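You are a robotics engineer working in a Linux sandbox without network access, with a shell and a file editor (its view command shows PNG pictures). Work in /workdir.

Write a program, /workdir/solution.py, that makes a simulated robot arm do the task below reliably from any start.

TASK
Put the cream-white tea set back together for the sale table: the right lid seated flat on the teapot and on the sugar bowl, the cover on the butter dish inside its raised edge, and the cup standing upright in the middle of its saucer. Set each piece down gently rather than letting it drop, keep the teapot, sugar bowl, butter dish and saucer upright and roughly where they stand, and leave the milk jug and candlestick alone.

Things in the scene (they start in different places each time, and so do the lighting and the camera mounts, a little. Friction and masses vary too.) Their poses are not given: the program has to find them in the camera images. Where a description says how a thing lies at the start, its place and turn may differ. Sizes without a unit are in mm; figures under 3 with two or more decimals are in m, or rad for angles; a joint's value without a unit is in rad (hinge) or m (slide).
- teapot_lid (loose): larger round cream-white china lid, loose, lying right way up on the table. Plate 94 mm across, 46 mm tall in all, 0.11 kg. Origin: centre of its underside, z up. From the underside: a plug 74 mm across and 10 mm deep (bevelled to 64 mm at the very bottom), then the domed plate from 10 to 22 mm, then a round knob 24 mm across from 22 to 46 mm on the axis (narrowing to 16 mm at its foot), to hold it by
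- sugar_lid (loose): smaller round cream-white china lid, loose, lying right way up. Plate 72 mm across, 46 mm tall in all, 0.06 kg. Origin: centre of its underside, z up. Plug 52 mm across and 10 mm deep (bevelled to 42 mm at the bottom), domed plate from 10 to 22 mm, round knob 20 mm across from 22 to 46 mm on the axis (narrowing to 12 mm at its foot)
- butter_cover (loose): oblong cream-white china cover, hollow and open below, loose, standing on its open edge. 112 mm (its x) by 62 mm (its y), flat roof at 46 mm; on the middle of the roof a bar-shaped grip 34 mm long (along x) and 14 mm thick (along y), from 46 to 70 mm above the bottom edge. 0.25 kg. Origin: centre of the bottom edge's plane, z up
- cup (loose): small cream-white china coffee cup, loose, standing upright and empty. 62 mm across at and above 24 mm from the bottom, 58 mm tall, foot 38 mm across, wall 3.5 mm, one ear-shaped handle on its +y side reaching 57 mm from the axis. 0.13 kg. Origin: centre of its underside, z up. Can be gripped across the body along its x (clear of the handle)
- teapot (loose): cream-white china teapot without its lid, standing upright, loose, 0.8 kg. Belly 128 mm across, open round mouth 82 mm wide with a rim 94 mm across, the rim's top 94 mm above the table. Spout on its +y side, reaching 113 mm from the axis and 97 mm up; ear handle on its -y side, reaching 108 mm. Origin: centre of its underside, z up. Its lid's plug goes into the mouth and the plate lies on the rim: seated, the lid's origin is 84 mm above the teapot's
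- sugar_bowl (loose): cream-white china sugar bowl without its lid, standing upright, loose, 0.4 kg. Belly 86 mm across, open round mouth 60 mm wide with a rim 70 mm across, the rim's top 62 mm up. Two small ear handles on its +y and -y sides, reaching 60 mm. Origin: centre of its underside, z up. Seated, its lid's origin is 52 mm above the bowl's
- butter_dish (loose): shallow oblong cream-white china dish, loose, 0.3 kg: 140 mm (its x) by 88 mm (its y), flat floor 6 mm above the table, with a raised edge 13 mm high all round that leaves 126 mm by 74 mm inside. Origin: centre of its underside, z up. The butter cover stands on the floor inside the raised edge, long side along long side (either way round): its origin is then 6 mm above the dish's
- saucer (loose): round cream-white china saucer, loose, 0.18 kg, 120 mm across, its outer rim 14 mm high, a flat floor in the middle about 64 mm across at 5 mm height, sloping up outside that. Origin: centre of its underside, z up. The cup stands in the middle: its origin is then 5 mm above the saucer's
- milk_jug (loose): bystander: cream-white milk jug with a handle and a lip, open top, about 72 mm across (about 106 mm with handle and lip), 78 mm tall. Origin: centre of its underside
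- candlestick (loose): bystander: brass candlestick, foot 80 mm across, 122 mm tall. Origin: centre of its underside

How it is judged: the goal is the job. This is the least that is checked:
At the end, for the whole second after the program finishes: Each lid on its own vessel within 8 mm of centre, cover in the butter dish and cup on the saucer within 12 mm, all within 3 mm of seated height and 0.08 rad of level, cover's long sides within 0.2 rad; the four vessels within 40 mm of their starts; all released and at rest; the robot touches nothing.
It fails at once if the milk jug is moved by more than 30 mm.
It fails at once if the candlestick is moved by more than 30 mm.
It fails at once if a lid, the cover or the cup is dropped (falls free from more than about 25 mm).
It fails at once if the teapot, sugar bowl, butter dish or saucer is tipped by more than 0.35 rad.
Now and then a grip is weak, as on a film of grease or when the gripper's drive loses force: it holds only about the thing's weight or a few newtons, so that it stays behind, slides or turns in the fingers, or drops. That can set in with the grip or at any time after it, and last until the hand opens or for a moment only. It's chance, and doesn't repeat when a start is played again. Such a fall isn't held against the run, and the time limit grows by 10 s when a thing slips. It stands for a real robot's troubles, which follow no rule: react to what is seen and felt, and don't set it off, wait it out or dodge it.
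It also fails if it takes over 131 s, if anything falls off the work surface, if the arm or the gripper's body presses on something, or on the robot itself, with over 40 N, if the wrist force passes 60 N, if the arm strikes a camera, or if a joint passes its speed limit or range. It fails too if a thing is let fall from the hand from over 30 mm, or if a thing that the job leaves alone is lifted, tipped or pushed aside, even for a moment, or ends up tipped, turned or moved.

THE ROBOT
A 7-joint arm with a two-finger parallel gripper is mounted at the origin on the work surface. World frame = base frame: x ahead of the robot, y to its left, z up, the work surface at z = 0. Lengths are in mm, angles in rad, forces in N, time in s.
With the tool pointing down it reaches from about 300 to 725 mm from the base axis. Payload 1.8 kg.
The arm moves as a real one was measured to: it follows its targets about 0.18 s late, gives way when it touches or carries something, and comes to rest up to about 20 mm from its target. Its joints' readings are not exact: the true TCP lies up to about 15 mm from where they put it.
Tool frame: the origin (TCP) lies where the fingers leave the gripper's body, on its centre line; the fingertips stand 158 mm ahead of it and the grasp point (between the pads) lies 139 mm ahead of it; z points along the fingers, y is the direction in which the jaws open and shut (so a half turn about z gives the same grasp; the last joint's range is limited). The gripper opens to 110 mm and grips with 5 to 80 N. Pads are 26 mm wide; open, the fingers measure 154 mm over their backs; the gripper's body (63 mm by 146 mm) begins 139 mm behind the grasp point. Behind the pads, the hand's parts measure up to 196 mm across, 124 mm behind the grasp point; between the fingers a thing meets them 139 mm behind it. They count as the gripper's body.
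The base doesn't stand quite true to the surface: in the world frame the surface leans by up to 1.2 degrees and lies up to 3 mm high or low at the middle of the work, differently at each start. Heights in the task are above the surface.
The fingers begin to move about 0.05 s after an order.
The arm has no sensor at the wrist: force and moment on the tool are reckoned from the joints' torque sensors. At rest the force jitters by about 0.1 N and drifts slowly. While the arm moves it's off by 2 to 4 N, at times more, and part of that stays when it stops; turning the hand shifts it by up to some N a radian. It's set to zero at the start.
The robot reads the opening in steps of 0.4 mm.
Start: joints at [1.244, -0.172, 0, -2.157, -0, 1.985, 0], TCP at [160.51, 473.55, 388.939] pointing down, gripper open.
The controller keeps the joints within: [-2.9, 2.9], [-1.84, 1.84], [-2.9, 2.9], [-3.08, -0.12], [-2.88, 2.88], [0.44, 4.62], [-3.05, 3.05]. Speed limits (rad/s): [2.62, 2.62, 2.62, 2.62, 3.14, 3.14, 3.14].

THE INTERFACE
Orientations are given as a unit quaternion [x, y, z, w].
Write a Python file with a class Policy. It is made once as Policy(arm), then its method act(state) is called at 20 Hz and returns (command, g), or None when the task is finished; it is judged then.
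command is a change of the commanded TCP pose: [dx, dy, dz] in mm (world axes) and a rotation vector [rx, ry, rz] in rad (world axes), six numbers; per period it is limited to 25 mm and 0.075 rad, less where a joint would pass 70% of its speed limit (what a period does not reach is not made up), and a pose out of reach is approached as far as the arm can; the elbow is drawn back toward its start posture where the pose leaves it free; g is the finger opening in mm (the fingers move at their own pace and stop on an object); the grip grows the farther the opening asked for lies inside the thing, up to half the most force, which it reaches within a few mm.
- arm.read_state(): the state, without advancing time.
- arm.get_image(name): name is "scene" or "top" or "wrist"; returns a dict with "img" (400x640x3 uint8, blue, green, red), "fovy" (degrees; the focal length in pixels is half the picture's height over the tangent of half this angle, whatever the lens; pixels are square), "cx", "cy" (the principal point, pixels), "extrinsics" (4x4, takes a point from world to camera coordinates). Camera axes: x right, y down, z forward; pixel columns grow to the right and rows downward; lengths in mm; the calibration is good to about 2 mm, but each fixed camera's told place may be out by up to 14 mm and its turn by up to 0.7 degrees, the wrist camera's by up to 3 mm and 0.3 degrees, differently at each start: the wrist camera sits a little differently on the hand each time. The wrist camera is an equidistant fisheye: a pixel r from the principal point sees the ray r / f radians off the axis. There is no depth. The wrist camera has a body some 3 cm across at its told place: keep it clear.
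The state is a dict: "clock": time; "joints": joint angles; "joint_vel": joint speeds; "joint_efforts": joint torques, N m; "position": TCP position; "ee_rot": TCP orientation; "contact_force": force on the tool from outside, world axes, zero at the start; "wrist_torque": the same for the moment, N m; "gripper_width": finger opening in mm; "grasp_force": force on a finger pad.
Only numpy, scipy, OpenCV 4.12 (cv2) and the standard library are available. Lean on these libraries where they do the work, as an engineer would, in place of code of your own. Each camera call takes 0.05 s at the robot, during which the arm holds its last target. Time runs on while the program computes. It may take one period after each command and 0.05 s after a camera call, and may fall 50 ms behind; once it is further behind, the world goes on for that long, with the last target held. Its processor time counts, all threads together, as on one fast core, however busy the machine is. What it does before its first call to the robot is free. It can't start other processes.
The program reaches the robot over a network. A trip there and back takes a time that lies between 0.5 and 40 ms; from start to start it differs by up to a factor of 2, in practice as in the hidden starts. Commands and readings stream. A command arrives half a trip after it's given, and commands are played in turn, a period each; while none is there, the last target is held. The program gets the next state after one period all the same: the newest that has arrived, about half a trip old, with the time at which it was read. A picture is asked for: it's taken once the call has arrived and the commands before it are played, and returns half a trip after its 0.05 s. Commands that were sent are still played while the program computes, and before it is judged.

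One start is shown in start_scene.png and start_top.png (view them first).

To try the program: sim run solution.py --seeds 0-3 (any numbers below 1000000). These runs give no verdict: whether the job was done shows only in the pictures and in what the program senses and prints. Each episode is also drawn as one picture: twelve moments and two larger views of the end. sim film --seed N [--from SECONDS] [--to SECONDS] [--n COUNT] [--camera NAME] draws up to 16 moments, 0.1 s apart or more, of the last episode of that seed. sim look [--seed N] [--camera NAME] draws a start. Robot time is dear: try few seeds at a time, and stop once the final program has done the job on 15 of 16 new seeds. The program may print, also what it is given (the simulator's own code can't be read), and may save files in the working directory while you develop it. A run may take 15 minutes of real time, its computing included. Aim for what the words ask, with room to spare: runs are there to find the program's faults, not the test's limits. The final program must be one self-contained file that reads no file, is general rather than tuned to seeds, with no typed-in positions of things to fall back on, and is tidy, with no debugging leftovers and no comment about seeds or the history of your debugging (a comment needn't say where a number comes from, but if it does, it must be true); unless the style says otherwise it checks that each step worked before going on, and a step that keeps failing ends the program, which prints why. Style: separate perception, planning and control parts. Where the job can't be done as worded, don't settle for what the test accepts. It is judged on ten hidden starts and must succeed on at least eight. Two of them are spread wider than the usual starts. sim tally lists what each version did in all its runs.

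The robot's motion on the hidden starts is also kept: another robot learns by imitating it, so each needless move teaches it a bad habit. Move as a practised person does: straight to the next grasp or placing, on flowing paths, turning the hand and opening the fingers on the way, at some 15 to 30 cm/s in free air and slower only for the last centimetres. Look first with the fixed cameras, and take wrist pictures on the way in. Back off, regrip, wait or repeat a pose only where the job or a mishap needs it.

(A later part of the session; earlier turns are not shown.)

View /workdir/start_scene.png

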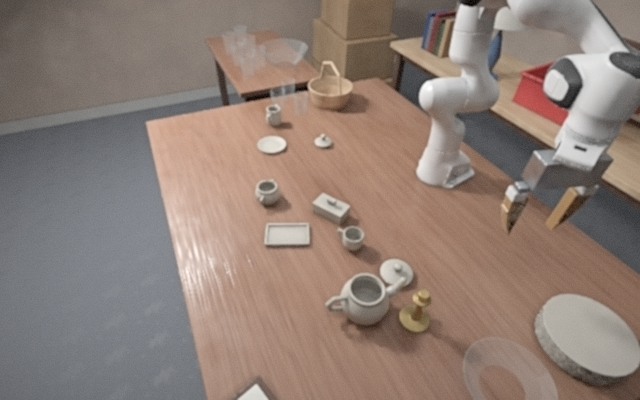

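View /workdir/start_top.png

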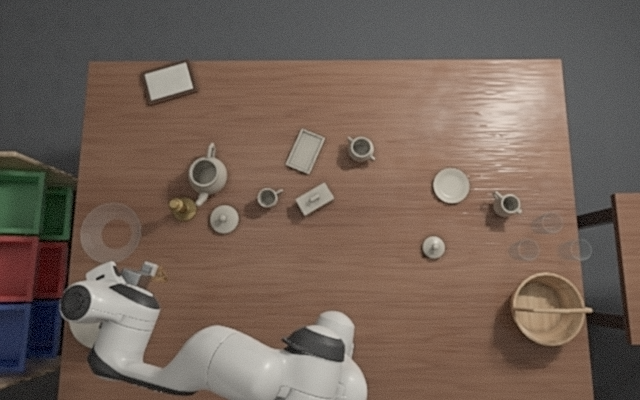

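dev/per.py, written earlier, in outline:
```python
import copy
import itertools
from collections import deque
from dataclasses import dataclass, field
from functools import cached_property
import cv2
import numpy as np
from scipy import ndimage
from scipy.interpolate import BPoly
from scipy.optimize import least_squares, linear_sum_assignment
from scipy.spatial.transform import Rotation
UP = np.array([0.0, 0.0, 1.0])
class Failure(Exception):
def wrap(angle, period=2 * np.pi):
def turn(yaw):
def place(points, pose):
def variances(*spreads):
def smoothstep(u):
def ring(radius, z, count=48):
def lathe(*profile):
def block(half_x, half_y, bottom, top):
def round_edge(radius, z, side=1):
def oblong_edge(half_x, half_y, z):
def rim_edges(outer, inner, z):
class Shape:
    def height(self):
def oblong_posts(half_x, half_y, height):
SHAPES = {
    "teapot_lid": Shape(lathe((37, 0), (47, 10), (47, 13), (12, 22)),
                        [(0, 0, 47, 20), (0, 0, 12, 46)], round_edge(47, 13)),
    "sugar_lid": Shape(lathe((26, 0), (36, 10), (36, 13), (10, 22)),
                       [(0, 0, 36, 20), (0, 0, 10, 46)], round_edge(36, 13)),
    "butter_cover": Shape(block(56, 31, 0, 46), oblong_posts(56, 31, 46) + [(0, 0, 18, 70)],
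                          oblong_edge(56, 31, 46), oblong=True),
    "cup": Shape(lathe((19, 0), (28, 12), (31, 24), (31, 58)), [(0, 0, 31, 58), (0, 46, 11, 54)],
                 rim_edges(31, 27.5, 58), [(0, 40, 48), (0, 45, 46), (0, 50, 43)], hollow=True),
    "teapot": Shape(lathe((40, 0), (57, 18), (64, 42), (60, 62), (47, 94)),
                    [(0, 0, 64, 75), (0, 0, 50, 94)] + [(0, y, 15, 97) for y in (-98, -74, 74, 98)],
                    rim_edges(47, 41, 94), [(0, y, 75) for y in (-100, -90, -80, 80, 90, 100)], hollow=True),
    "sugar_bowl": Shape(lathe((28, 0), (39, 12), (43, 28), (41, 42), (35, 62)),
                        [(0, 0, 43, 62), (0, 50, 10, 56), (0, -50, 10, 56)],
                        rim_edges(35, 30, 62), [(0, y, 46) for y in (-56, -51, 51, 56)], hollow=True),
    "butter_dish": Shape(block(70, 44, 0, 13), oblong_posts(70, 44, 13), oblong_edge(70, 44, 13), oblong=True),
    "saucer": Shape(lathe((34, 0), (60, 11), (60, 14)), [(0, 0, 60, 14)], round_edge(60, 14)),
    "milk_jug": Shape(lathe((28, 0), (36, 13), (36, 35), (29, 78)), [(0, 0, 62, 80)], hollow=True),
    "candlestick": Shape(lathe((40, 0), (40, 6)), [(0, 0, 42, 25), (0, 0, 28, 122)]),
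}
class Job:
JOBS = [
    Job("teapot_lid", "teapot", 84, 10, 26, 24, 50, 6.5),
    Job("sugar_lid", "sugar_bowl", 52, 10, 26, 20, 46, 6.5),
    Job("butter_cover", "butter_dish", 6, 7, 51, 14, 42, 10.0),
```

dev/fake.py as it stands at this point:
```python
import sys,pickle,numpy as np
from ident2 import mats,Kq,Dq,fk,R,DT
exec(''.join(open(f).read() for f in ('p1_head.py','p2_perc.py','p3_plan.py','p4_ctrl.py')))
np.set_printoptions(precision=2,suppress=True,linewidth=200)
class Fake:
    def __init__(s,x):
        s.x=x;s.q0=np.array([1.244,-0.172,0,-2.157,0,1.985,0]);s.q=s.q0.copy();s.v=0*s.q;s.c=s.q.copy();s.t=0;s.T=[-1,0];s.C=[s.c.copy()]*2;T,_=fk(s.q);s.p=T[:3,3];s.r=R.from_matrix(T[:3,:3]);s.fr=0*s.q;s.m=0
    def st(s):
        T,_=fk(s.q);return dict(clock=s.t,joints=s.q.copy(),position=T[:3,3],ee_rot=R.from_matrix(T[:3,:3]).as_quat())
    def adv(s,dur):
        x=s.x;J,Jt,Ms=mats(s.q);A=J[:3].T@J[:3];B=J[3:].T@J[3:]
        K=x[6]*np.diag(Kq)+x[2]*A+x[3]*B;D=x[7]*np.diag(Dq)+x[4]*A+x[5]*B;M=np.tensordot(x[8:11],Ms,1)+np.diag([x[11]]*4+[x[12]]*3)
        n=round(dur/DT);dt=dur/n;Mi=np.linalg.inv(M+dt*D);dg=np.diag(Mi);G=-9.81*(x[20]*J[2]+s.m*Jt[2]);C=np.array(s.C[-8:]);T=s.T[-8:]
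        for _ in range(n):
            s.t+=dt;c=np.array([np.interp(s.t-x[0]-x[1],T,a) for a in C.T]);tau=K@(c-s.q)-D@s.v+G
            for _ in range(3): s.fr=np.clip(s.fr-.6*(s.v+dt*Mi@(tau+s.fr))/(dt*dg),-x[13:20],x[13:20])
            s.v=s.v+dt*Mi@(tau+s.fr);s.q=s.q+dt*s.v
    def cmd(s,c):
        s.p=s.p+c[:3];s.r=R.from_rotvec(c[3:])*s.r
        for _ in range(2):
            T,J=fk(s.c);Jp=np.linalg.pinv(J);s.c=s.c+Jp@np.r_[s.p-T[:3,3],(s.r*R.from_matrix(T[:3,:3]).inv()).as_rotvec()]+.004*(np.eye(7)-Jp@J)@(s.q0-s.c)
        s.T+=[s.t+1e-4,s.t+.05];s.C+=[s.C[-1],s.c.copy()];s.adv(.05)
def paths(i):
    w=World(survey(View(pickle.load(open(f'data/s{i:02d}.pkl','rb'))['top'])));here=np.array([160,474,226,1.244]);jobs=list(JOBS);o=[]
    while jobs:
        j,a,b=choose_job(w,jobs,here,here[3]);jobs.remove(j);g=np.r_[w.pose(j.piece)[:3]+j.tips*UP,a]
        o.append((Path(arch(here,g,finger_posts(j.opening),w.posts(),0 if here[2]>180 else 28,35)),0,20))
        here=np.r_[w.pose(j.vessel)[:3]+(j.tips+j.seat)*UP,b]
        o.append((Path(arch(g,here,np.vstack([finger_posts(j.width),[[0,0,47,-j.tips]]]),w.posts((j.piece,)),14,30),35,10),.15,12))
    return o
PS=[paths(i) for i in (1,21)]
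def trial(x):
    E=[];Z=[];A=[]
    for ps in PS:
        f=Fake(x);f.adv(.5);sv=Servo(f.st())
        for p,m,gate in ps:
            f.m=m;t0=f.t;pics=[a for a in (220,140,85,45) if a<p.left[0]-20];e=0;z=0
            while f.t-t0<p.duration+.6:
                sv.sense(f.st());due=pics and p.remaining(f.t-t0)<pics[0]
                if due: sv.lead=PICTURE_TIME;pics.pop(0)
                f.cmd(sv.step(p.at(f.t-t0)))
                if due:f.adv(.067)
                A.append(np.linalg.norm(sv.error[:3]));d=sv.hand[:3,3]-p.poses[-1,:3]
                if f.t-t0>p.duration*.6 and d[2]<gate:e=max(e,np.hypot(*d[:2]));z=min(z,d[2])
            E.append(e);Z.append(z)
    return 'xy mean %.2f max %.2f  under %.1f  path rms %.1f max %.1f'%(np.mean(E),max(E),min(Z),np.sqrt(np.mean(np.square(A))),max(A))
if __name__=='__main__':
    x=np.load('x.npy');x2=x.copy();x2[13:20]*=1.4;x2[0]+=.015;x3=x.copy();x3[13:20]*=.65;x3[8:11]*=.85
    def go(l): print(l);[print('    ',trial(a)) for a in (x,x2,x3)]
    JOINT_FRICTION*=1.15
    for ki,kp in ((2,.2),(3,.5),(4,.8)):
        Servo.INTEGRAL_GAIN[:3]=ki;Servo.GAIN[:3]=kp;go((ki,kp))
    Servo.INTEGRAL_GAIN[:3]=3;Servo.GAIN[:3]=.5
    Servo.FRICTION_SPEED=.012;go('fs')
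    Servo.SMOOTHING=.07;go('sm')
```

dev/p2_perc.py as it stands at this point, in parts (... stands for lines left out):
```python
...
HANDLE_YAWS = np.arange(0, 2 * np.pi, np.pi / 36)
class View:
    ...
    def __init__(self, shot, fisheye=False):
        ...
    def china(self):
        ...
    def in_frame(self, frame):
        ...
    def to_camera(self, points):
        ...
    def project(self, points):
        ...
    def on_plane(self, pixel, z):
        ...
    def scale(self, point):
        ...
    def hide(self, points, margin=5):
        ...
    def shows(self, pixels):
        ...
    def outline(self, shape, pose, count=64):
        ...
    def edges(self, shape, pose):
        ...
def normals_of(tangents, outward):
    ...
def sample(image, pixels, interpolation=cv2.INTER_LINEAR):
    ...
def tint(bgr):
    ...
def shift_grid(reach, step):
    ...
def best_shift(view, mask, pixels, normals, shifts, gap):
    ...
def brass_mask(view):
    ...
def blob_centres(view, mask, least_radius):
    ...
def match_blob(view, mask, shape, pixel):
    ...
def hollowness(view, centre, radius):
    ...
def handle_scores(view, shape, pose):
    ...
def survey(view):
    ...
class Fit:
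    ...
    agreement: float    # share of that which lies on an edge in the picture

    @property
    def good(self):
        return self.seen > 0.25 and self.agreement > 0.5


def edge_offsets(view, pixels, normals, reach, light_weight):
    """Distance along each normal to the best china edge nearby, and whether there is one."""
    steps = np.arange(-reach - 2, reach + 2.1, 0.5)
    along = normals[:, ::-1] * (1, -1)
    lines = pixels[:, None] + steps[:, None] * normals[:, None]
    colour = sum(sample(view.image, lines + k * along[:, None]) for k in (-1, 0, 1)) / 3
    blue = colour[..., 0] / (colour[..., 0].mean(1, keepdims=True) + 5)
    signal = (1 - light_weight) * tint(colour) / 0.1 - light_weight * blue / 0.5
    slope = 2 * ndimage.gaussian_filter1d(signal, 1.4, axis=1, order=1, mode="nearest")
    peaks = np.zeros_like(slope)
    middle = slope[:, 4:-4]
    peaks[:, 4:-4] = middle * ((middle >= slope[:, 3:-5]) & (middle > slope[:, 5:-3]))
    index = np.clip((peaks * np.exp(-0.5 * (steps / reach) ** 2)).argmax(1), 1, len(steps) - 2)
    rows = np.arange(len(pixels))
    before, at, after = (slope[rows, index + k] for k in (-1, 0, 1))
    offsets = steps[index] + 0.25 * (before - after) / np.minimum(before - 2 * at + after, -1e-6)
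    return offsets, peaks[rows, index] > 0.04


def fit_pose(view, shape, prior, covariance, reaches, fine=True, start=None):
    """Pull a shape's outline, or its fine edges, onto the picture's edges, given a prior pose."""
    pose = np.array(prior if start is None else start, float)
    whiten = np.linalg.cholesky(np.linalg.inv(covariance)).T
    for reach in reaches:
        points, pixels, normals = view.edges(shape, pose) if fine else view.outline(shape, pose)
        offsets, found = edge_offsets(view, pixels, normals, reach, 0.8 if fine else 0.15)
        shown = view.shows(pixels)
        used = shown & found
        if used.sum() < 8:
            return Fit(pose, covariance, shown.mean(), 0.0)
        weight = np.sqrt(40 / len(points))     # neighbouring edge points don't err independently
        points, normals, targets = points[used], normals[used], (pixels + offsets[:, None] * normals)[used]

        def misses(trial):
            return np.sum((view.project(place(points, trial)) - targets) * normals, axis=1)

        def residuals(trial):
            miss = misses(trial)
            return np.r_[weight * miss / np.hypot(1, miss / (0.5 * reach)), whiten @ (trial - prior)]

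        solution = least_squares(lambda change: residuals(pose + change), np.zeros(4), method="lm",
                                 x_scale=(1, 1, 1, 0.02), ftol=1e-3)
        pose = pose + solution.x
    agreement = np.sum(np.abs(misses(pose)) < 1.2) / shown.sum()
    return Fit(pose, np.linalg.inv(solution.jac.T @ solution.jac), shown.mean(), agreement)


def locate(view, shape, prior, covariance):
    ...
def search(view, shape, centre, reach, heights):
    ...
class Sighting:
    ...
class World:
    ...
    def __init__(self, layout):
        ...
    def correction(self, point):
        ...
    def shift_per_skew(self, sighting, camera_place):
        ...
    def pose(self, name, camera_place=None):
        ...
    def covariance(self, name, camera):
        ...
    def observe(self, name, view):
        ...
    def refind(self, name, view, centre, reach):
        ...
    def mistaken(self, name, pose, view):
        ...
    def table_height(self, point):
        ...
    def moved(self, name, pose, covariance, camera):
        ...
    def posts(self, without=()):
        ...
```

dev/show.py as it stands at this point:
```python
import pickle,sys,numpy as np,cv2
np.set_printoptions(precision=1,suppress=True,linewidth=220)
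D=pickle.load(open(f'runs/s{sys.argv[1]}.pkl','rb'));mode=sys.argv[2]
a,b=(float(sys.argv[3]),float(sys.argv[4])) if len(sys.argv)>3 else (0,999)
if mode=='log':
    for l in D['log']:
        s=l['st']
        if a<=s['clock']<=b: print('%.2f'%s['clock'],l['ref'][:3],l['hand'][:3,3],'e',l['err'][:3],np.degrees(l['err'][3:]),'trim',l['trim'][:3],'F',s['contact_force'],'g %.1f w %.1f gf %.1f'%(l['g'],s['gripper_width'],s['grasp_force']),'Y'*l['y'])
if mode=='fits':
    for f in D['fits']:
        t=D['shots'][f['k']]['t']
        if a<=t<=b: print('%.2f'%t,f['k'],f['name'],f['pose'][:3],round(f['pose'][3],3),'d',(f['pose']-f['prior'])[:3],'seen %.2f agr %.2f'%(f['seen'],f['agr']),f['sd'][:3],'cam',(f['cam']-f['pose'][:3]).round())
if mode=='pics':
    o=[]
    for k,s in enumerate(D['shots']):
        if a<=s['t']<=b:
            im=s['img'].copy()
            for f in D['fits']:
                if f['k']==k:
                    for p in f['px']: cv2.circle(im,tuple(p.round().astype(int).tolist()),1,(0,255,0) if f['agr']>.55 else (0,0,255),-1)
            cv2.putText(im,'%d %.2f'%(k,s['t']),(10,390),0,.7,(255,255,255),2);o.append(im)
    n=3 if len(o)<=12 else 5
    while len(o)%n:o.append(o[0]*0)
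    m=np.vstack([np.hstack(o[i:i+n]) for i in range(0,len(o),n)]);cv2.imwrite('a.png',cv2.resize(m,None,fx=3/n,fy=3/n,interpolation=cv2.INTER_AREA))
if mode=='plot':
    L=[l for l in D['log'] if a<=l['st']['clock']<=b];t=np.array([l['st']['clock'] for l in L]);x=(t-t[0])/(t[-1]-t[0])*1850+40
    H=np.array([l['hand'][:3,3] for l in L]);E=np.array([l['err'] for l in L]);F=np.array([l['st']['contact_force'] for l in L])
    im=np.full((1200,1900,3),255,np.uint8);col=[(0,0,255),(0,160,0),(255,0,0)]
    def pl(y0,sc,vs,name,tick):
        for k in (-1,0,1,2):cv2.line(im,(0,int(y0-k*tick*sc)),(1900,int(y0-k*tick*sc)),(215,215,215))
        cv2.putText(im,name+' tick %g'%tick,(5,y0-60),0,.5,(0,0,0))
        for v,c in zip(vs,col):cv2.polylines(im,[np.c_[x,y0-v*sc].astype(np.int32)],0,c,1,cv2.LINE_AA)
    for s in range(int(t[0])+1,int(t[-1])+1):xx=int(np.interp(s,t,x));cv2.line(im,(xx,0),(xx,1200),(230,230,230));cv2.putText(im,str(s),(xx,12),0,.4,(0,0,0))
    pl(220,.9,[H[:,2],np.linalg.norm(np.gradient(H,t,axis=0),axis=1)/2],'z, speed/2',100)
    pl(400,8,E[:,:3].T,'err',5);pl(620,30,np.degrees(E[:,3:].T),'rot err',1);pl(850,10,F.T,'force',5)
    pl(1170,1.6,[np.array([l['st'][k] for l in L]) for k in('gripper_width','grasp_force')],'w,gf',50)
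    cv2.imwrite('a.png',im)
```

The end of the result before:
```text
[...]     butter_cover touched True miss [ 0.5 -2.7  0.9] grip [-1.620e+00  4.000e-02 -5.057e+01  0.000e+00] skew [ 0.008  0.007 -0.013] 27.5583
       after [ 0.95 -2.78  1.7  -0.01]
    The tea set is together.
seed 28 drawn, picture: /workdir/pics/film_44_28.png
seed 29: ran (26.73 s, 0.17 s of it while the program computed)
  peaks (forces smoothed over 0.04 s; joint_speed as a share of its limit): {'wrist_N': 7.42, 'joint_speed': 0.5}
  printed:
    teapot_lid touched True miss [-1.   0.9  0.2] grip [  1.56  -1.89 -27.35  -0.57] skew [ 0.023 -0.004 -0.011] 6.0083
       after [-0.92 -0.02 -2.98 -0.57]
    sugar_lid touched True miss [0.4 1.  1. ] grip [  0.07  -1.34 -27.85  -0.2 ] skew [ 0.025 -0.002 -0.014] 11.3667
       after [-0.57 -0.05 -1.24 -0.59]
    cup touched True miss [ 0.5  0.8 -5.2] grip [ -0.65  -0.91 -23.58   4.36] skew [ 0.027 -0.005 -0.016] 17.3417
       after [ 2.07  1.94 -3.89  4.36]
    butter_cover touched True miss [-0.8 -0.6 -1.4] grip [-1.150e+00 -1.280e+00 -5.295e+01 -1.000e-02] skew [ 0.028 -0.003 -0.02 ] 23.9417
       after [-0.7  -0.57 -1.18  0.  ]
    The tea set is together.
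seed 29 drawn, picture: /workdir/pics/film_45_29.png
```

```bash
cd /workdir/dev; python3 show.py 26 fits | grep -v "_lid"; python3 show.py 26 log 3.5 5.4 | cut -c1-60,120-;  python3 show.py 28 fits 4 7.5; python3 show.py 28 log 4.3 6.7 | awk '{print $1,$(NF-5),$(NF-4),$(NF-3),$(NF-2),$(NF-1),$NF}' | paste - - - -; python3 show.py 26 pics 5 10
```

View /workdir/dev/a.png

```text
1.57 2 cup [504.  247.    0.9] 0.873 d [23.6 -9.5  0.9] seen 1.00 agr 0.59 [1.3 1.6 3.1] cam [-131.  167.  385.]
2.09 3 cup [503.3 247.6  -0.1] 0.873 d [-0.8  0.6 -0.9] seen 1.00 agr 0.56 [0.4 0.5 2.1] cam [  7.  55. 344.]
2.30 4 cup [503.3 247.4  -0.9] 0.873 d [ 0.1 -0.3 -0.6] seen 1.00 agr 0.67 [0.5 0.3 1.5] cam [ 52.  23. 319.]
2.42 5 cup [502.5 247.5  -1.9] 0.873 d [-0.7  0.  -0.9] seen 1.00 agr 0.92 [0.3 0.2 1. ] cam [ 65.  16. 305.]
4.63 6 cup [499.7 249.8  -0.9] 0.873 d [-2.   1.4  1.1] seen 0.95 agr 1.00 [0.3 0.2 0.7] cam [ 70.   9. 245.]
7.55 7 cup [  1.1   0.3 -22.9] 0.884 d [-0.5  0.3 -0. ] seen 0.60 agr 0.88 [0.4 0.3 1. ] cam [ 67.  17. 245.]
7.55 7 saucer [ 578.4 -390.3   12.9] -0.0 d [ 0.4 -8.5 14.8] seen 1.00 agr 0.83 [0.5 1.1 1.5] cam [ 45. 203. 303.]
7.91 8 cup [  1.1   0.3 -22.9] 0.884 d [-0. -0. -0.] seen 0.60 agr 0.86 [0.2 0.2 0.4] cam [ 67.  17. 245.]
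7.91 8 saucer [ 576.8 -393.3   13.9] -0.0 d [-1.6 -3.1  1.7] seen 0.62 agr 0.83 [0.4 1.1 1.9] cam [ 58. 108. 299.]
8.12 9 cup [  1.1   0.2 -22.9] 0.884 d [ 0.  -0.  -0.1] seen 0.60 agr 0.91 [0.2 0.2 0.4] cam [ 67.  17. 245.]
8.12 9 saucer [ 575.5 -392.8   13.3] 0.0 d [-1.   0.5 -0.9] seen 0.54 agr 1.00 [0.3 0.5 1.7] cam [ 65.  56. 297.]
8.29 10 cup [  1.1   0.2 -23. ] 0.884 d [ 0. -0. -0.] seen 0.60 agr 0.93 [0.2 0.2 0.4] cam [ 67.  17. 245.]
8.29 10 saucer [ 574.9 -392.5   12. ] 0.002 d [-0.4  0.4 -1.4] seen 0.54 agr 0.92 [0.3 0.4 1.7] cam [ 69.  28. 290.]
9.65 11 cup [ 577.2 -391.2    9.5] 0.899 d [1.3 0.2 0.2] seen 1.00 agr 0.90 [0.3 0.2 0.8] cam [ 65.  17. 245.]
16.12 16 teapot [663.9 253.9  -4.1] 0.611 d [ 4.6  5.2 -6.7] seen 1.00 agr 0.61 [0.3 1.  1.7] cam [   2. -151.  370.]
16.49 17 teapot [664.5 252.3  -2.3] 0.611 d [-0.3 -1.2  0.8] seen 0.81 agr 0.64 [0.4 0.5 1.4] cam [ 38. -57. 380.]
16.65 18 teapot [664.  252.3  -2.3] 0.611 d [-0.9  0.1 -0.5] seen 0.57 agr 0.65 [0.4 0.6 1.6] cam [ 54. -20. 377.]
16.82 19 teapot [663.9 251.8  -1.9] 0.611 d [-0.4 -0.4  0.1] seen 0.25 agr 0.29 [0.8 1.  1.9] cam [ 66.   9. 370.]
19.04 21 butter_dish [669.3 -31.5  14.3] 2.963 d [-1.3  5.5  9.8] seen 1.00 agr 0.93 [0.4 1.4 1.6] cam [-12. 301. 362.]
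19.51 22 butter_cover [393.5 211.6   0.1] 2.301 d [-1.9  2.2  7.1] seen 0.41 agr 0.87 [2.2 0.9 5.6] cam [153.   3. 350.]
19.73 23 butter_cover [394.1 212.9  -1.1] 2.313 d [ 0.7  0.7 -0.6] seen 0.77 agr 0.81 [0.4 0.3 1.3] cam [100. -22. 335.]
19.93 24 butter_cover [394.5 213.   -1.7] 2.319 d [ 0.3 -0.4 -0.1] seen 0.71 agr 1.00 [0.4 0.3 0.9] cam [ 68. -35. 323.]
22.30 25 butter_cover [ -1.1  -0.3 -49.7] 3.152 d [-2.  -0.3  0.7] seen 0.48 agr 0.96 [0.3 0.5 1.6] cam [ 70.  17. 271.]
22.30 25 butter_dish [672.7 -37.3   8.6] 2.975 d [ 5.2 -6.2 -3.5] seen 0.73 agr 1.00 [0.4 0.5 2. ] cam [-54.  99. 362.]
22.67 26 butter_cover [ -1.2  -0.2 -49.7] 3.151 d [-0.1  0.   0. ] seen 0.48 agr 0.89 [0.2 0.2 0.5] cam [ 70.  17. 271.]
22.67 26 butter_dish [673.8 -40.8   8. ] 2.973 d [ 1.2 -3.3 -1.3] seen 0.70 agr 0.87 [0.4 0.5 1.7] cam [ 19.  53. 356.]
22.88 27 butter_cover [ -1.4  -0.2 -49.7] 3.152 d [-0.2  0.  -0. ] seen 0.48 agr 0.85 [0.2 0.2 0.5] cam [ 70.  17. 271.]
22.88 27 butter_dish [671.4 -40.5   7.8] 2.973 d [-2.5  0.4 -0.6] seen 0.50 agr 0.96 [0.3 0.6 2.2] cam [ 57.  19. 336.]
23.04 28 butter_cover [ -1.5  -0.2 -49.7] 3.151 d [-0.1 -0.   0. ] seen 0.48 agr 0.96 [0.2 0.2 0.5] cam [ 70.  17. 271.]
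23.04 28 butter_dish [670.2 -40.8   7.2] 2.974 d [-1.4 -0.3 -0.7] seen 0.46 agr 0.92 [0.3 0.4 2.1] cam [ 71.   5. 314.]
24.46 29 butter_cover [670.9 -38.7   7.9] 2.947 d [ 0.  -1.3  0.4] seen 0.45 agr 0.88 [0.3 0.5 1.7] cam [ 71.   4. 271.]
25.57 30 sugar_bowl [536.8  64.8   1.2] 2.618 d [-6.2 -3.4 -0.5] seen 0.35 agr 0.65 [2.4 3.3 6.6] cam [ 122. -105.  323.]
25.83 31 sugar_bowl [539.3  68.2  -4. ] 2.618 d [-3.9  0.2 -6. ] seen 1.00 agr 0.79 [0.5 0.6 1.6] cam [  59. -107.  316.]
26.05 32 sugar_bowl [540.9  68.8  -3.8] 2.618 d [1.3 0.3 0.9] seen 1.00 agr 0.91 [0.2 0.5 1. ] cam [  23. -110.  301.]
27.87 33 sugar_bowl [541.9  69.4  -3. ] 2.618 d [1.1 0.8 0.4] seen 1.00 agr 0.51 [0.4 0.4 1.3] cam [ 30. -61. 323.]
28.12 34 sugar_bowl [543.   68.5  -1.8] 2.618 d [ 1.  -0.7  0.5] seen 0.64 agr 0.64 [0.4 0.6 1.8] cam [ 48.  -5. 336.]
28.29 35 sugar_bowl [543.6  68.   -1.4] 2.618 d [ 0.2 -0.5  0. ] seen 0.34 agr 0.58 [0.7 0.5 2.1] cam [ 59.  24. 334.]
3.53 [502.1 247.6  23.5] [499.7 248.4  22.6] e [ 2.4 -0.8 -09] g 48.0 w 58.6 gf 39.9 
3.58 [502.1 247.6  25.7] [499.7 248.4  22.6] e [ 2.4 -0.8 -07] g 48.0 w 58.6 gf 39.9 
3.63 [502.1 247.6  30. ] [499.8 248.4  22.6] e [ 2.4 -0.8 -0g 48.0 w 58.2 gf 40.4 
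3.68 [499.7 248.4  22.6] [499.8 248.4  22.6] e [ 2.4 -0.8 -03] g 48.0 w 58.6 gf 29.9 
3.73 [499.7 248.4  22.6] [499.9 248.4  22.8] e [-0.2  0.1 -04] g 48.0 w 58.6 gf 28.9 
3.78 [499.7 248.4  22.6] [500.3 248.1  23.2] e [-0.5  0.3 -0 ] g 48.0 w 58.6 gf 28.8 
3.83 [499.7 248.4  22.6] [500.3 248.2  23.4] e [-0.6  0.2 -08] g 48.0 w 58.6 gf 28.8 
3.88 [499.7 248.4  22.6] [499.9 248.6  23.2] e [-0.2 -0.1 -04] g 48.0 w 58.6 gf 28.8 
3.93 [499.7 248.4  22.6] [499.5 249.1  23. ] e [ 0.2 -0.7 -04] g 48.0 w 58.6 gf 28.8 
3.98 [499.7 248.4  22.6] [499.1 249.7  22.9] e [ 0.6 -1.3 -08] g 48.0 w 58.6 gf 28.8 
4.03 [499.7 248.4  22.6] [498.8 250.3  22.9] e [ 0.9 -1.8 -01] g 48.0 w 58.6 gf 28.8 
4.08 [499.7 248.4  22.6] [498.7 250.5  22.8] e [ 1.1 -2.1 -0 ] g 48.0 w 58.6 gf 28.8 
4.13 [499.7 248.4  22.6] [498.6 250.6  22.8] e [ 1.1 -2.1 -01] g 48.0 w 58.6 gf 28.8 
4.18 [499.7 248.4  22.6] [498.6 250.5  22.7] e [ 1.1 -2.  -03] g 48.0 w 58.6 gf 28.8 
4.23 [499.7 248.4  22.6] [498.6 250.4  22.7] e [ 1.1 -2.  -04] g 48.0 w 58.6 gf 28.8 
4.28 [499.7 248.4  22.6] [498.6 250.4  22.6] e [ 1.1 -1.9 -02] g 52.5 w 58.6 gf 28.8 Y
4.33 [499.7 248.4  22.6] [498.6 250.3  22.6] e [ 1.1 -1.9 -03] g 57.0 w 58.6 gf 28.8 Y
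4.38 [499.7 248.4  22.6] [498.6 250.2  22.6] e [ 1.1 -1.8 -07] g 61.5 w 58.2 gf 40.0 Y
4.43 [499.7 248.4  22.6] [498.7 250.1  22.6] e [ 1.  -1.7 -02] g 66.0 w 58.2 gf 40.0 Y
4.48 [499.7 248.4  22.6] [498.7 250.   22.6] e [ 1.  -1.6  02] g 76.0 w 60.1 gf 3.3 Y
4.53 [499.7 248.4  22.6] [498.8 249.7  22.5] e [ 0.9 -1.3  02] g 86.0 w 63.5 gf 0.0 Y
4.58 [499.7 248.4  22.6] [499.  249.2  22.5] e [ 0.7 -0.8  0g 86.0 w 70.3 gf 0.0 Y
4.63 [499.7 249.8  23.1] [499.3 248.7  22.4] e [0.2 0.4 0.2]g 82.0 w 79.0 gf 0.0 
4.75 [499.7 249.8  23.1] [499.6 247.8  22.4] e [-0.1  0.3  01] g 78.0 w 85.4 gf 0.0 
4.80 [499.7 249.8  23.1] [499.7 247.6  22.3] e [-0.2  0.5  01] g 74.0 w 83.5 gf 0.0 
4.85 [499.7 249.8  23.1] [499.7 247.5  22.3] e [-0.2  0.6  09] g 70.0 w 80.1 gf 0.0 
4.90 [499.7 249.8  23.1] [499.6 247.6  22.2] e [-0.1  0.8  02] g 65.6 w 76.4 gf 0.0 Y
4.95 [499.7 249.8  23.1] [499.4 248.1  22.2] e [0.2 0.7 0.5]g 61.2 w 72.6 gf 0.0 Y
5.00 [499.7 249.8  23.1] [498.9 248.9  22.1] e [0.7 0.3 0.7]g 56.8 w 68.4 gf 0.0 Y
5.05 [499.7 249.8  23.1] [498.5 249.6  22. ] e [ 1.1 -0.2  01] g 52.4 w 64.3 gf 0.0 Y
5.10 [499.7 249.8  23.1] [498.2 250.1  22. ] e [ 1.4 -0.5  17] g 48.0 w 59.7 gf 10.1 Y
5.15 [499.7 249.8  24.5] [498.1 250.2  21.9] e [ 1.5 -0.5  1g 48.0 w 58.2 gf 39.6 
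5.20 [499.7 249.8  26.7] [498.1 250.2  21.9] e [ 1.5 -0.4  1g 48.0 w 58.2 gf 39.6 
5.25 [499.7 249.8  31. ] [498.2 250.2  22. ] e [ 1.5 -0.4  1g 48.0 w 58.2 gf 39.6 
5.30 [499.7 249.8  37.1] [498.2 250.2  22. ] e [ 1.5 -0.4  1g 48.0 w 58.2 gf 39.6 
5.35 [499.7 249.8  45. ] [498.4 250.1  22.2] e [ 1.3 -0.3  1g 48.0 w 58.2 gf 39.6 
5.40 [499.7 249.8  54.1] [498.9 250.   23. ] e [ 0.8 -0.1  1g 48.0 w 58.2 gf 39.6 
4.90 6 sugar_lid [ -0.6  -0.  -27. ] -0.395 d [-1.8 -0.  -0.2] seen 0.54 agr 0.54 [0.4 0.5 2.3] cam [ 69.  17. 249.]
4.90 6 sugar_lid [ -1.4  -0.3 -34.6] -0.395 d [-2.6 -0.3 -2.8] seen 0.56 agr 0.67 [0.4 0.3 2.3] cam [ 70.  17. 256.]
4.90 6 sugar_lid [ -1.9  -0.3 -38.8] -0.395 d [-3.1 -0.3  2.9] seen 0.54 agr 0.65 [0.5 0.3 3. ] cam [ 70.  17. 261.]
4.90 6 sugar_lid [ -1.4  -0.4 -33.2] -0.395 d [ 5.4 -0.4 -1.4] seen 0.54 agr 0.58 [0.5 0.3 3.1] cam [ 70.  17. 255.]
4.90 6 sugar_lid [  8.5  -0.8 -31. ] -0.395 d [-0.7 -0.8  0.7] seen 0.60 agr 0.00 [4. 1. 4.] cam [ 60.  18. 253.]
4.90 6 sugar_bowl [ 605.  -171.     8.2] 2.53 d [-0.5  3.   3.6] seen 1.00 agr 0.98 [0.3 1.1 1.5] cam [ 20. 188. 324.]
5.22 7 sugar_lid [ -0.6  -0.1 -26.9] -0.395 d [-0.  -0.1  0. ] seen 0.54 agr 0.15 [0.3 0.2 0.5] cam [ 69.  17. 249.]
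5.22 7 sugar_lid [  1.   -1.1 -30.6] -0.395 d [ 1.7 -1.1  1.4] seen 0.56 agr 0.81 [0.4 0.4 2. ] cam [ 68.  18. 252.]
5.22 7 sugar_lid [  0.2  -1.7 -38.4] -0.395 d [ 0.8 -1.6  3.6] seen 0.56 agr 0.74 [0.4 0.4 3. ] cam [ 68.  19. 260.]
5.22 7 sugar_lid [ -1.1  -1.3 -30.4] -0.395 d [ 7.5 -1.3  1.6] seen 0.54 agr 0.38 [0.8 0.4 2.9] cam [ 70.  18. 252.]
5.22 7 sugar_lid [  9.2   0.  -31.3] -0.395 d [1.8 0.1 0.7] seen 0.65 agr 0.29 [0.5 0.5 2.7] cam [ 59.  17. 253.]
5.22 7 sugar_bowl [ 603.9 -172.4    7.2] 2.53 d [-0.6 -1.2 -0.6] seen 1.00 agr 0.96 [0.3 0.5 1.3] cam [ 48.  97. 341.]
5.43 8 sugar_lid [  1.1  -1.  -30.7] -0.395 d [ 0.1  0.1 -0.1] seen 0.56 agr 0.89 [0.2 0.2 0.5] cam [ 68.  18. 252.]
5.43 8 sugar_bowl [ 603.  -173.1    6.4] 2.53 d [-0.5 -0.6 -0.6] seen 0.59 agr 0.86 [0.4 0.6 1.7] cam [ 62.  46. 347.]
5.64 9 sugar_lid [  1.1  -0.9 -30.7] -0.395 d [-0.   0.1 -0. ] seen 0.58 agr 0.79 [0.2 0.2 0.5] cam [ 68.  18. 252.]
6.96 10 sugar_lid [ 600.9 -170.6   52.2] -0.603 d [-2.8 -0.5  0.5] seen 0.67 agr 0.78 [0.4 0.3 1.5] cam [ 72.   2. 252.]
4.30 g 6.0 w 15.9 gf 40.0	4.35 g 6.0 w 15.9 gf 40.0	4.40 g 6.0 w 15.9 gf 40.0	4.45 g 6.0 w 14.4 gf 23.8
4.50 g 6.0 w 14.7 gf 21.6	4.55 g 6.0 w 14.7 gf 21.3	4.60 g 6.0 w 14.7 gf 21.3	4.65 g 6.0 w 14.7 gf 21.2
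4.70 g 6.0 w 14.7 gf 21.2	4.75 g 6.0 w 14.7 gf 21.2	4.80 g 6.0 w 14.7 gf 21.2	4.85 g 6.0 w 14.7 gf 21.2
4.90 g 6.0 w 14.7 gf 21.2	5.02 g 6.0 w 14.7 gf 21.2	5.07 g 6.0 w 14.7 gf 21.2	5.12 g 6.0 w 14.7 gf 21.2
5.17 g 6.0 w 14.7 gf 21.2	5.22 g 6.0 w 14.7 gf 21.2	5.33 g 6.0 w 14.7 gf 21.2	5.38 g 6.0 w 14.7 gf 21.2
5.43 g 6.0 w 14.7 gf 21.2	5.54 g 6.0 w 14.7 gf 21.2	5.59 g 6.0 w 14.7 gf 21.2	5.64 g 6.0 w 14.7 gf 21.2
5.76 g 6.0 w 14.7 gf 21.2	5.81 g 6.0 w 14.7 gf 21.2	5.86 g 6.0 w 14.7 gf 21.2	5.91 g 6.0 w 14.7 gf 21.2
5.96 g 6.0 w 14.7 gf 21.2	6.01 g 6.0 w 14.7 gf 21.2	6.06 6.0 w 14.7 gf 21.2 Y	6.11 6.0 w 14.7 gf 21.2 Y
6.16 6.0 w 14.7 gf 21.2 Y	6.21 6.0 w 14.7 gf 21.2 Y	6.26 6.0 w 14.7 gf 21.2 Y	6.31 6.0 w 14.7 gf 21.2 Y
6.36 6.0 w 14.7 gf 21.2 Y	6.41 6.0 w 14.7 gf 21.2 Y	6.46 6.0 w 14.7 gf 21.2 Y	6.51 6.0 w 14.7 gf 21.2 Y
6.56 10.5 w 14.7 gf 21.3 Y	6.61 15.0 w 14.7 gf 21.3 Y	6.66 19.5 w 13.2 gf 40.1 Y
```

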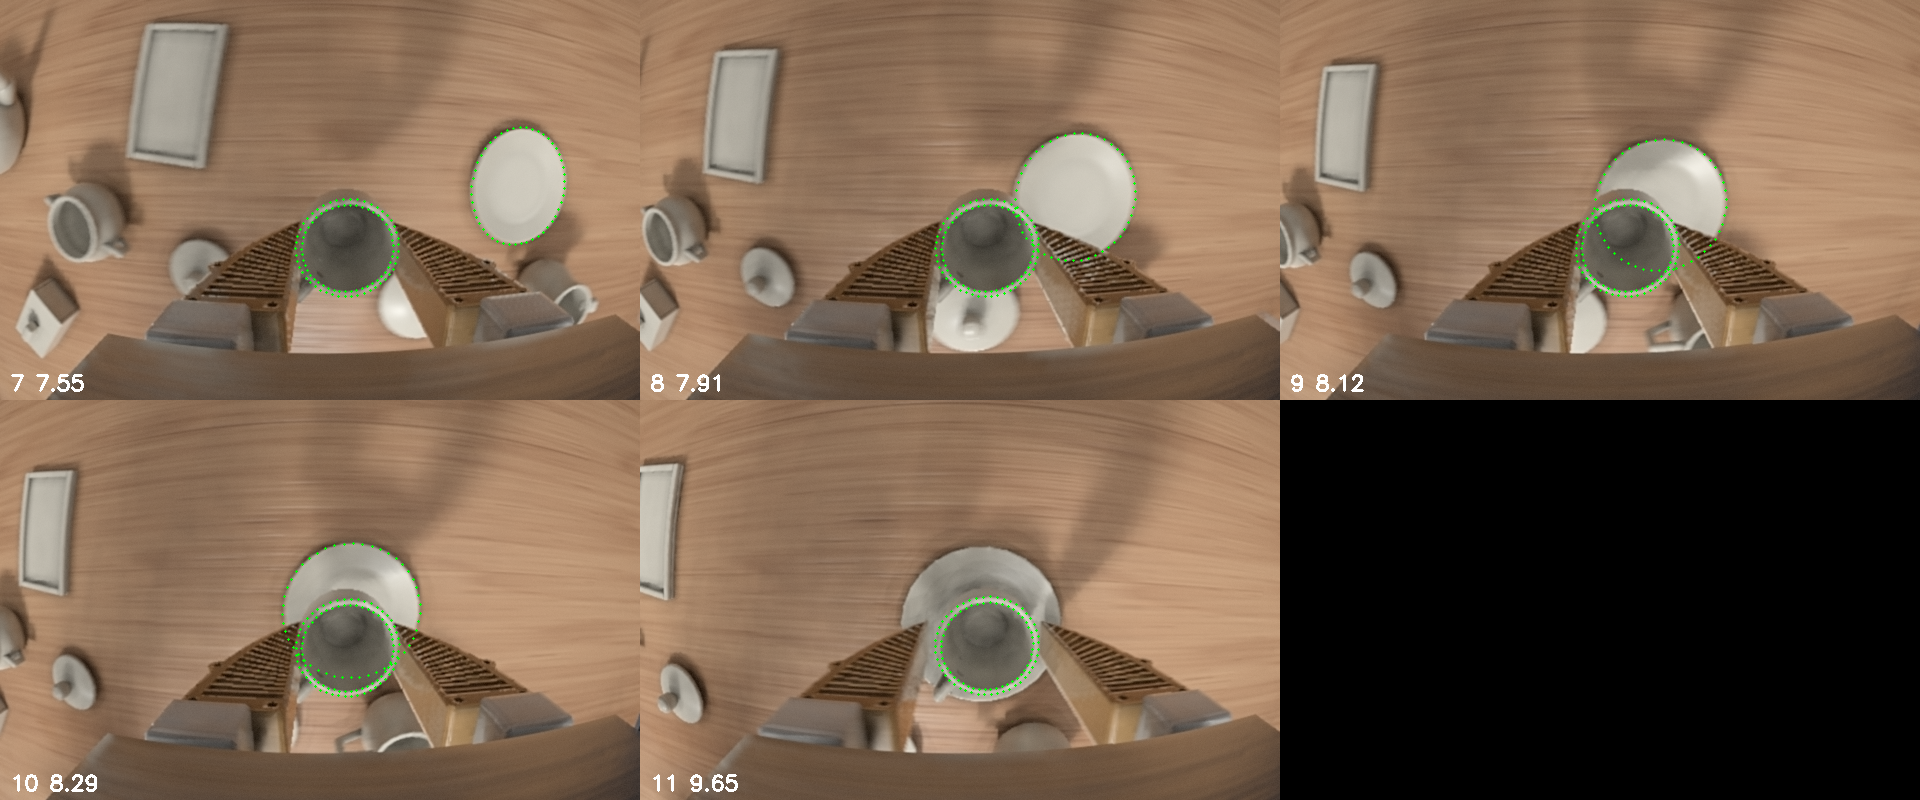

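```bash
cd /workdir/dev; cat p1_head.py p2_perc.py > per.py; cat > t_b.py <<'E'
import pickle,sys,per
from per import *
np.set_printoptions(precision=1,suppress=True,linewidth=200)
src=open('p2_perc.py').read();a=src.index('def edge_offsets');b=src.index('def fit_pose');base=src[a:b]
var={'base':base,'lin':base.replace("    blue = colour[..., 0] / (colour[..., 0].mean(1, keepdims=True) + 5)\n","    blue = (colour[..., 0]+3) ** 2.2\n    blue = blue / blue.mean(1, keepdims=True) / 2\n")}
var['lin2']=var['lin'].replace("signal, 1.4","signal, 2.4")
var['base2']=var['base'].replace("signal, 1.4","signal, 2.4")
D=pickle.load(open(f'runs/s{sys.argv[1]}.pkl','rb'));T=np.array([l['st']['clock'] for l in D['log']]);H=np.array([l['hand'][:3,3] for l in D['log']]);V=np.linalg.norm(np.gradient(H,T,axis=0),axis=1)
sh=D['shots'][0];M=np.linalg.inv(D['log'][0]['hand'])@np.linalg.inv(sh['extrinsics'])
for f in D['fits']:
    if f['pose'][0]<100 or f['seen']<.4: continue
    s=D['shots'][f['k']];v=View(s,True);hand=v.pose@np.linalg.inv(M)
    for side in (-1,1): v.hide(transform(hand,finger_corners(s['w'],side)),3)
    for g in D['fits']:
        if g['k']==f['k'] and g['pose'][0]<100: v.hide(transform(hand,place(SHAPES[g['name']].body,g['pose'])))
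    print('%-12s %2d v=%3d'%(f['name'],f['k'],np.interp(s['t'],T,V)),end=' | ')
    for n,c in var.items():
        exec(c,per.__dict__);r=per.fit_pose(v,SHAPES[f['name']],f['pose'],variances(8,8,8,.05),(5,3,2));print(n,r.pose[:3],'%.2f'%r.agreement,end=' | ')
    print()
E
python3 t_b.py 26; python3 - <<'E'
import pickle,cv2,numpy as np
D=pickle.load(open('/workdir/dev/runs/s26.pkl','rb'));o=[]
for f in D['fits']:
    if (f['k'],f['name']) in ((3,'cup'),(7,'saucer'),(16,'teapot'),(33,'sugar_bowl'),(10,'saucer'),(26,'butter_dish')):
        c=f['px'].mean(0).round().astype(int);a=cv2.copyMakeBorder(D['shots'][f['k']]['img'],80,80,80,80,0);im=cv2.resize(a[c[1]:c[1]+160,c[0]:c[0]+160],None,fx=4,fy=4,interpolation=cv2.INTER_CUBIC)
        for p in f['px']: cv2.circle(im,tuple(((p-c+80)*4+1.5).round().astype(int).tolist()),1,(0,255,0),-1)
        o.append(im)
cv2.imwrite('/workdir/dev/a.png',np.vstack([np.hstack(o[:3]),np.hstack(o[3:6])]))
E
```

View /workdir/dev/a.png

```text
cup           2 v=244 | base [504.2 246.8   0.4] 0.59 | lin [504.2 246.3   0.2] 0.66 | lin2 [504.3 246.   -0.7] 0.62 | base2 [504.4 246.4  -0.4] 0.55 | 
cup           3 v=325 | base [503.3 247.5  -0.4] 0.56 | lin [503.5 247.1  -1. ] 0.58 | lin2 [503.4 247.1  -1.4] 0.54 | base2 [503.2 247.5  -0.6] 0.53 | 
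cup           4 v=209 | base [504.2 246.5  -4.1] 0.71 | lin [503.6 246.9  -3. ] 0.77 | lin2 [503.8 246.7  -3.7] 0.77 | base2 [504.3 246.5  -4. ] 0.68 | 
cup           5 v=151 | base [502.3 247.4  -2.6] 0.93 | lin [502.1 247.3  -3.5] 0.99 | lin2 [502.2 247.3  -3.5] 1.00 | base2 [502.3 247.4  -2.8] 0.97 | 
cup           6 v= 10 | base [499.7 249.8  -0.9] 1.00 | lin [499.8 249.8  -0.5] 0.92 | lin2 [499.6 249.8  -0.9] 0.96 | base2 [499.6 249.8  -1. ] 1.00 | 
saucer        7 v=272 | base [ 578.6 -389.4   14.3] 0.77 | lin [ 578.1 -391.1   11.7] 0.85 | lin2 [ 577.9 -392.9    9.9] 0.94 | base2 [ 578.4 -390.6   12.7] 0.92 | 
saucer        8 v=272 | base [ 576.8 -391.    18.1] 0.97 | lin [ 576.2 -392.2   15.4] 0.93 | lin2 [ 576.1 -392.5   14. ] 0.97 | base2 [ 576.5 -391.5   16.7] 0.97 | 
saucer        9 v=202 | base [ 575.5 -393.1   11.8] 1.00 | lin [ 575.  -393.4    9.8] 1.00 | lin2 [ 575.  -393.5    8.9] 1.00 | base2 [ 575.4 -393.3   10.6] 1.00 | 
saucer       10 v=136 | base [ 574.9 -392.8    7.8] 1.00 | lin [ 574.5 -392.9    6.1] 1.00 | lin2 [ 574.5 -393.     5.6] 1.00 | base2 [ 574.8 -392.9    6.9] 1.00 | 
cup          11 v=  4 | base [ 577.3 -391.2    9.7] 0.87 | lin [ 577.5 -391.1   10.4] 0.82 | lin2 [ 577.3 -391.1   10.4] 0.79 | base2 [ 577.1 -391.2    9.8] 0.83 | 
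teapot_lid   12 v=254 | base [ 453.2 -292.6    3.8] 1.00 | lin [ 452.  -292.1    2.7] 0.95 | lin2 [ 451.6 -291.9    2.2] 1.00 | base2 [ 452.8 -292.4    3.3] 1.00 | 
teapot_lid   13 v=191 | base [ 454.2 -292.1    5.2] 1.00 | lin [ 453.2 -291.9    2.6] 1.00 | lin2 [ 453.2 -291.9    2.4] 1.00 | base2 [ 454.  -292.     4.6] 1.00 | 
teapot_lid   14 v=171 | base [ 455.2 -291.9    4.2] 1.00 | lin [ 454.5 -291.9    2.3] 1.00 | lin2 [ 454.5 -292.     2.1] 1.00 | base2 [ 455.  -291.9    3.7] 1.00 | 
teapot_lid   15 v=  8 | base [ 456.2 -292.4    5.8] 1.00 | lin [ 455.7 -292.4    4.6] 1.00 | lin2 [ 455.6 -292.4    4.3] 1.00 | base2 [ 456.  -292.4    5.4] 1.00 | 
teapot       16 v=273 | base [664.  254.6  -5. ] 0.60 | lin [663.3 252.3  -3.2] 0.61 | lin2 [663.3 252.6  -3.4] 0.67 | base2 [663.8 254.   -4.6] 0.62 | 
teapot       17 v=270 | base [664.5 252.1  -1.9] 0.62 | lin [663.7 250.8  -2.4] 0.64 | lin2 [663.6 250.7  -2.3] 0.67 | base2 [664.2 251.8  -2.5] 0.63 | 
teapot       18 v=239 | base [663.7 252.8  -4.1] 0.60 | lin [663.4 252.4  -4.6] 0.65 | lin2 [663.8 250.3  -0.5] 0.70 | base2 [663.5 252.6  -4.4] 0.57 | 
teapot_lid   20 v=  5 | base [664.7 251.2  83.2] 0.97 | lin [664.4 251.1  82.4] 0.97 | lin2 [664.5 251.1  82.6] 1.00 | base2 [664.7 251.2  83.4] 1.00 | 
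butter_dish  21 v=250 | base [667.4 -26.   20.7] 0.91 | lin [669.1 -32.9  13.2] 0.91 | lin2 [668.6 -32.3  13.7] 0.86 | base2 [667.5 -27.6  18.7] 0.86 | 
butter_cover 22 v=259 | base [395.2 212.2   4.5] 0.91 | lin [394.  212.4   2.6] 0.91 | lin2 [393.2 212.2   0.7] 0.95 | base2 [395.1 212.3   4.1] 0.96 | 
butter_cover 23 v=210 | base [394.1 213.   -1.7] 0.86 | lin [393.1 212.8  -3.1] 0.86 | lin2 [392.9 212.6  -2.8] 0.95 | base2 [394.  212.9  -1.7] 0.86 | 
butter_cover 24 v=112 | base [394.2 212.8  -1.7] 1.00 | lin [393.9 212.9  -3. ] 1.00 | lin2 [394.  212.9  -2.7] 1.00 | base2 [394.4 212.7  -1.4] 0.98 | 
butter_dish  25 v=264 | base [672.7 -37.6   7.7] 1.00 | lin [672.9 -38.5   4.5] 1.00 | lin2 [673.5 -38.6   4.5] 0.98 | base2 [673.1 -37.9   6.9] 1.00 | 
butter_dish  26 v=272 | base [674.3 -41.6   5.3] 0.85 | lin [674.3 -42.3   1.7] 0.92 | lin2 [673.6 -42.2   1.7] 0.92 | base2 [673.9 -41.7   4.7] 0.92 | 
butter_dish  27 v=212 | base [671.3 -41.3   4.1] 1.00 | lin [671.  -41.4   1.6] 1.00 | lin2 [670.9 -41.5   1.4] 1.00 | base2 [671.3 -41.4   3.4] 1.00 | 
butter_dish  28 v=151 | base [670.2 -40.6   3.4] 1.00 | lin [669.8 -40.7   1.6] 1.00 | lin2 [669.8 -40.7   1.5] 1.00 | base2 [670.2 -40.6   3.1] 1.00 | 
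butter_cover 29 v=  4 | base [671.  -38.7   8.1] 0.85 | lin [671.3 -39.7  18.8] 0.88 | lin2 [671.3 -39.8  18.8] 0.88 | base2 [671.  -38.7   8.2] 0.81 | 
sugar_lid    31 v=203 | base [486.2 -60.4   6.1] 1.00 | lin [484.4 -60.7   2. ] 1.00 | lin2 [484.2 -60.7   1.4] 1.00 | base2 [485.9 -60.4   5.1] 1.00 | 
sugar_bowl   31 v=203 | base [539.1  68.4  -4.5] 0.79 | lin [539.   68.2  -4. ] 0.82 | lin2 [538.7  68.2  -4.4] 0.81 | base2 [539.   68.4  -4.5] 0.76 | 
sugar_lid    32 v=124 | base [485.9 -59.7   2.1] 1.00 | lin [485.1 -59.9  -0.3] 1.00 | lin2 [485.  -59.9  -0.6] 1.00 | base2 [485.7 -59.7   1.6] 1.00 | 
sugar_bowl   32 v=124 | base [541.   68.7  -3.6] 0.91 | lin [540.8  68.7  -3.6] 0.95 | lin2 [540.8  68.6  -3.5] 0.94 | base2 [540.9  68.8  -3.7] 0.92 | 
sugar_bowl   33 v=224 | base [542.9  71.6  -0.6] 0.64 | lin [542.7  70.8  -0.2] 0.73 | lin2 [542.7  70.7  -0. ] 0.74 | base2 [542.9  71.3  -0.3] 0.66 | 
sugar_bowl   34 v=188 | base [543.2  68.2  -0.3] 0.66 | lin [543.4  68.6   0.6] 0.75 | lin2 [543.4  68.8   0.4] 0.82 | base2 [543.2  68.3  -0.4] 0.69 | 
sugar_lid    36 v=  4 | base [544.6  66.9  49.5] 0.93 | lin [544.4  66.8  48.8] 1.00 | lin2 [544.4  66.8  49. ] 0.90 | base2 [544.6  66.9  49.6] 0.90 |
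```

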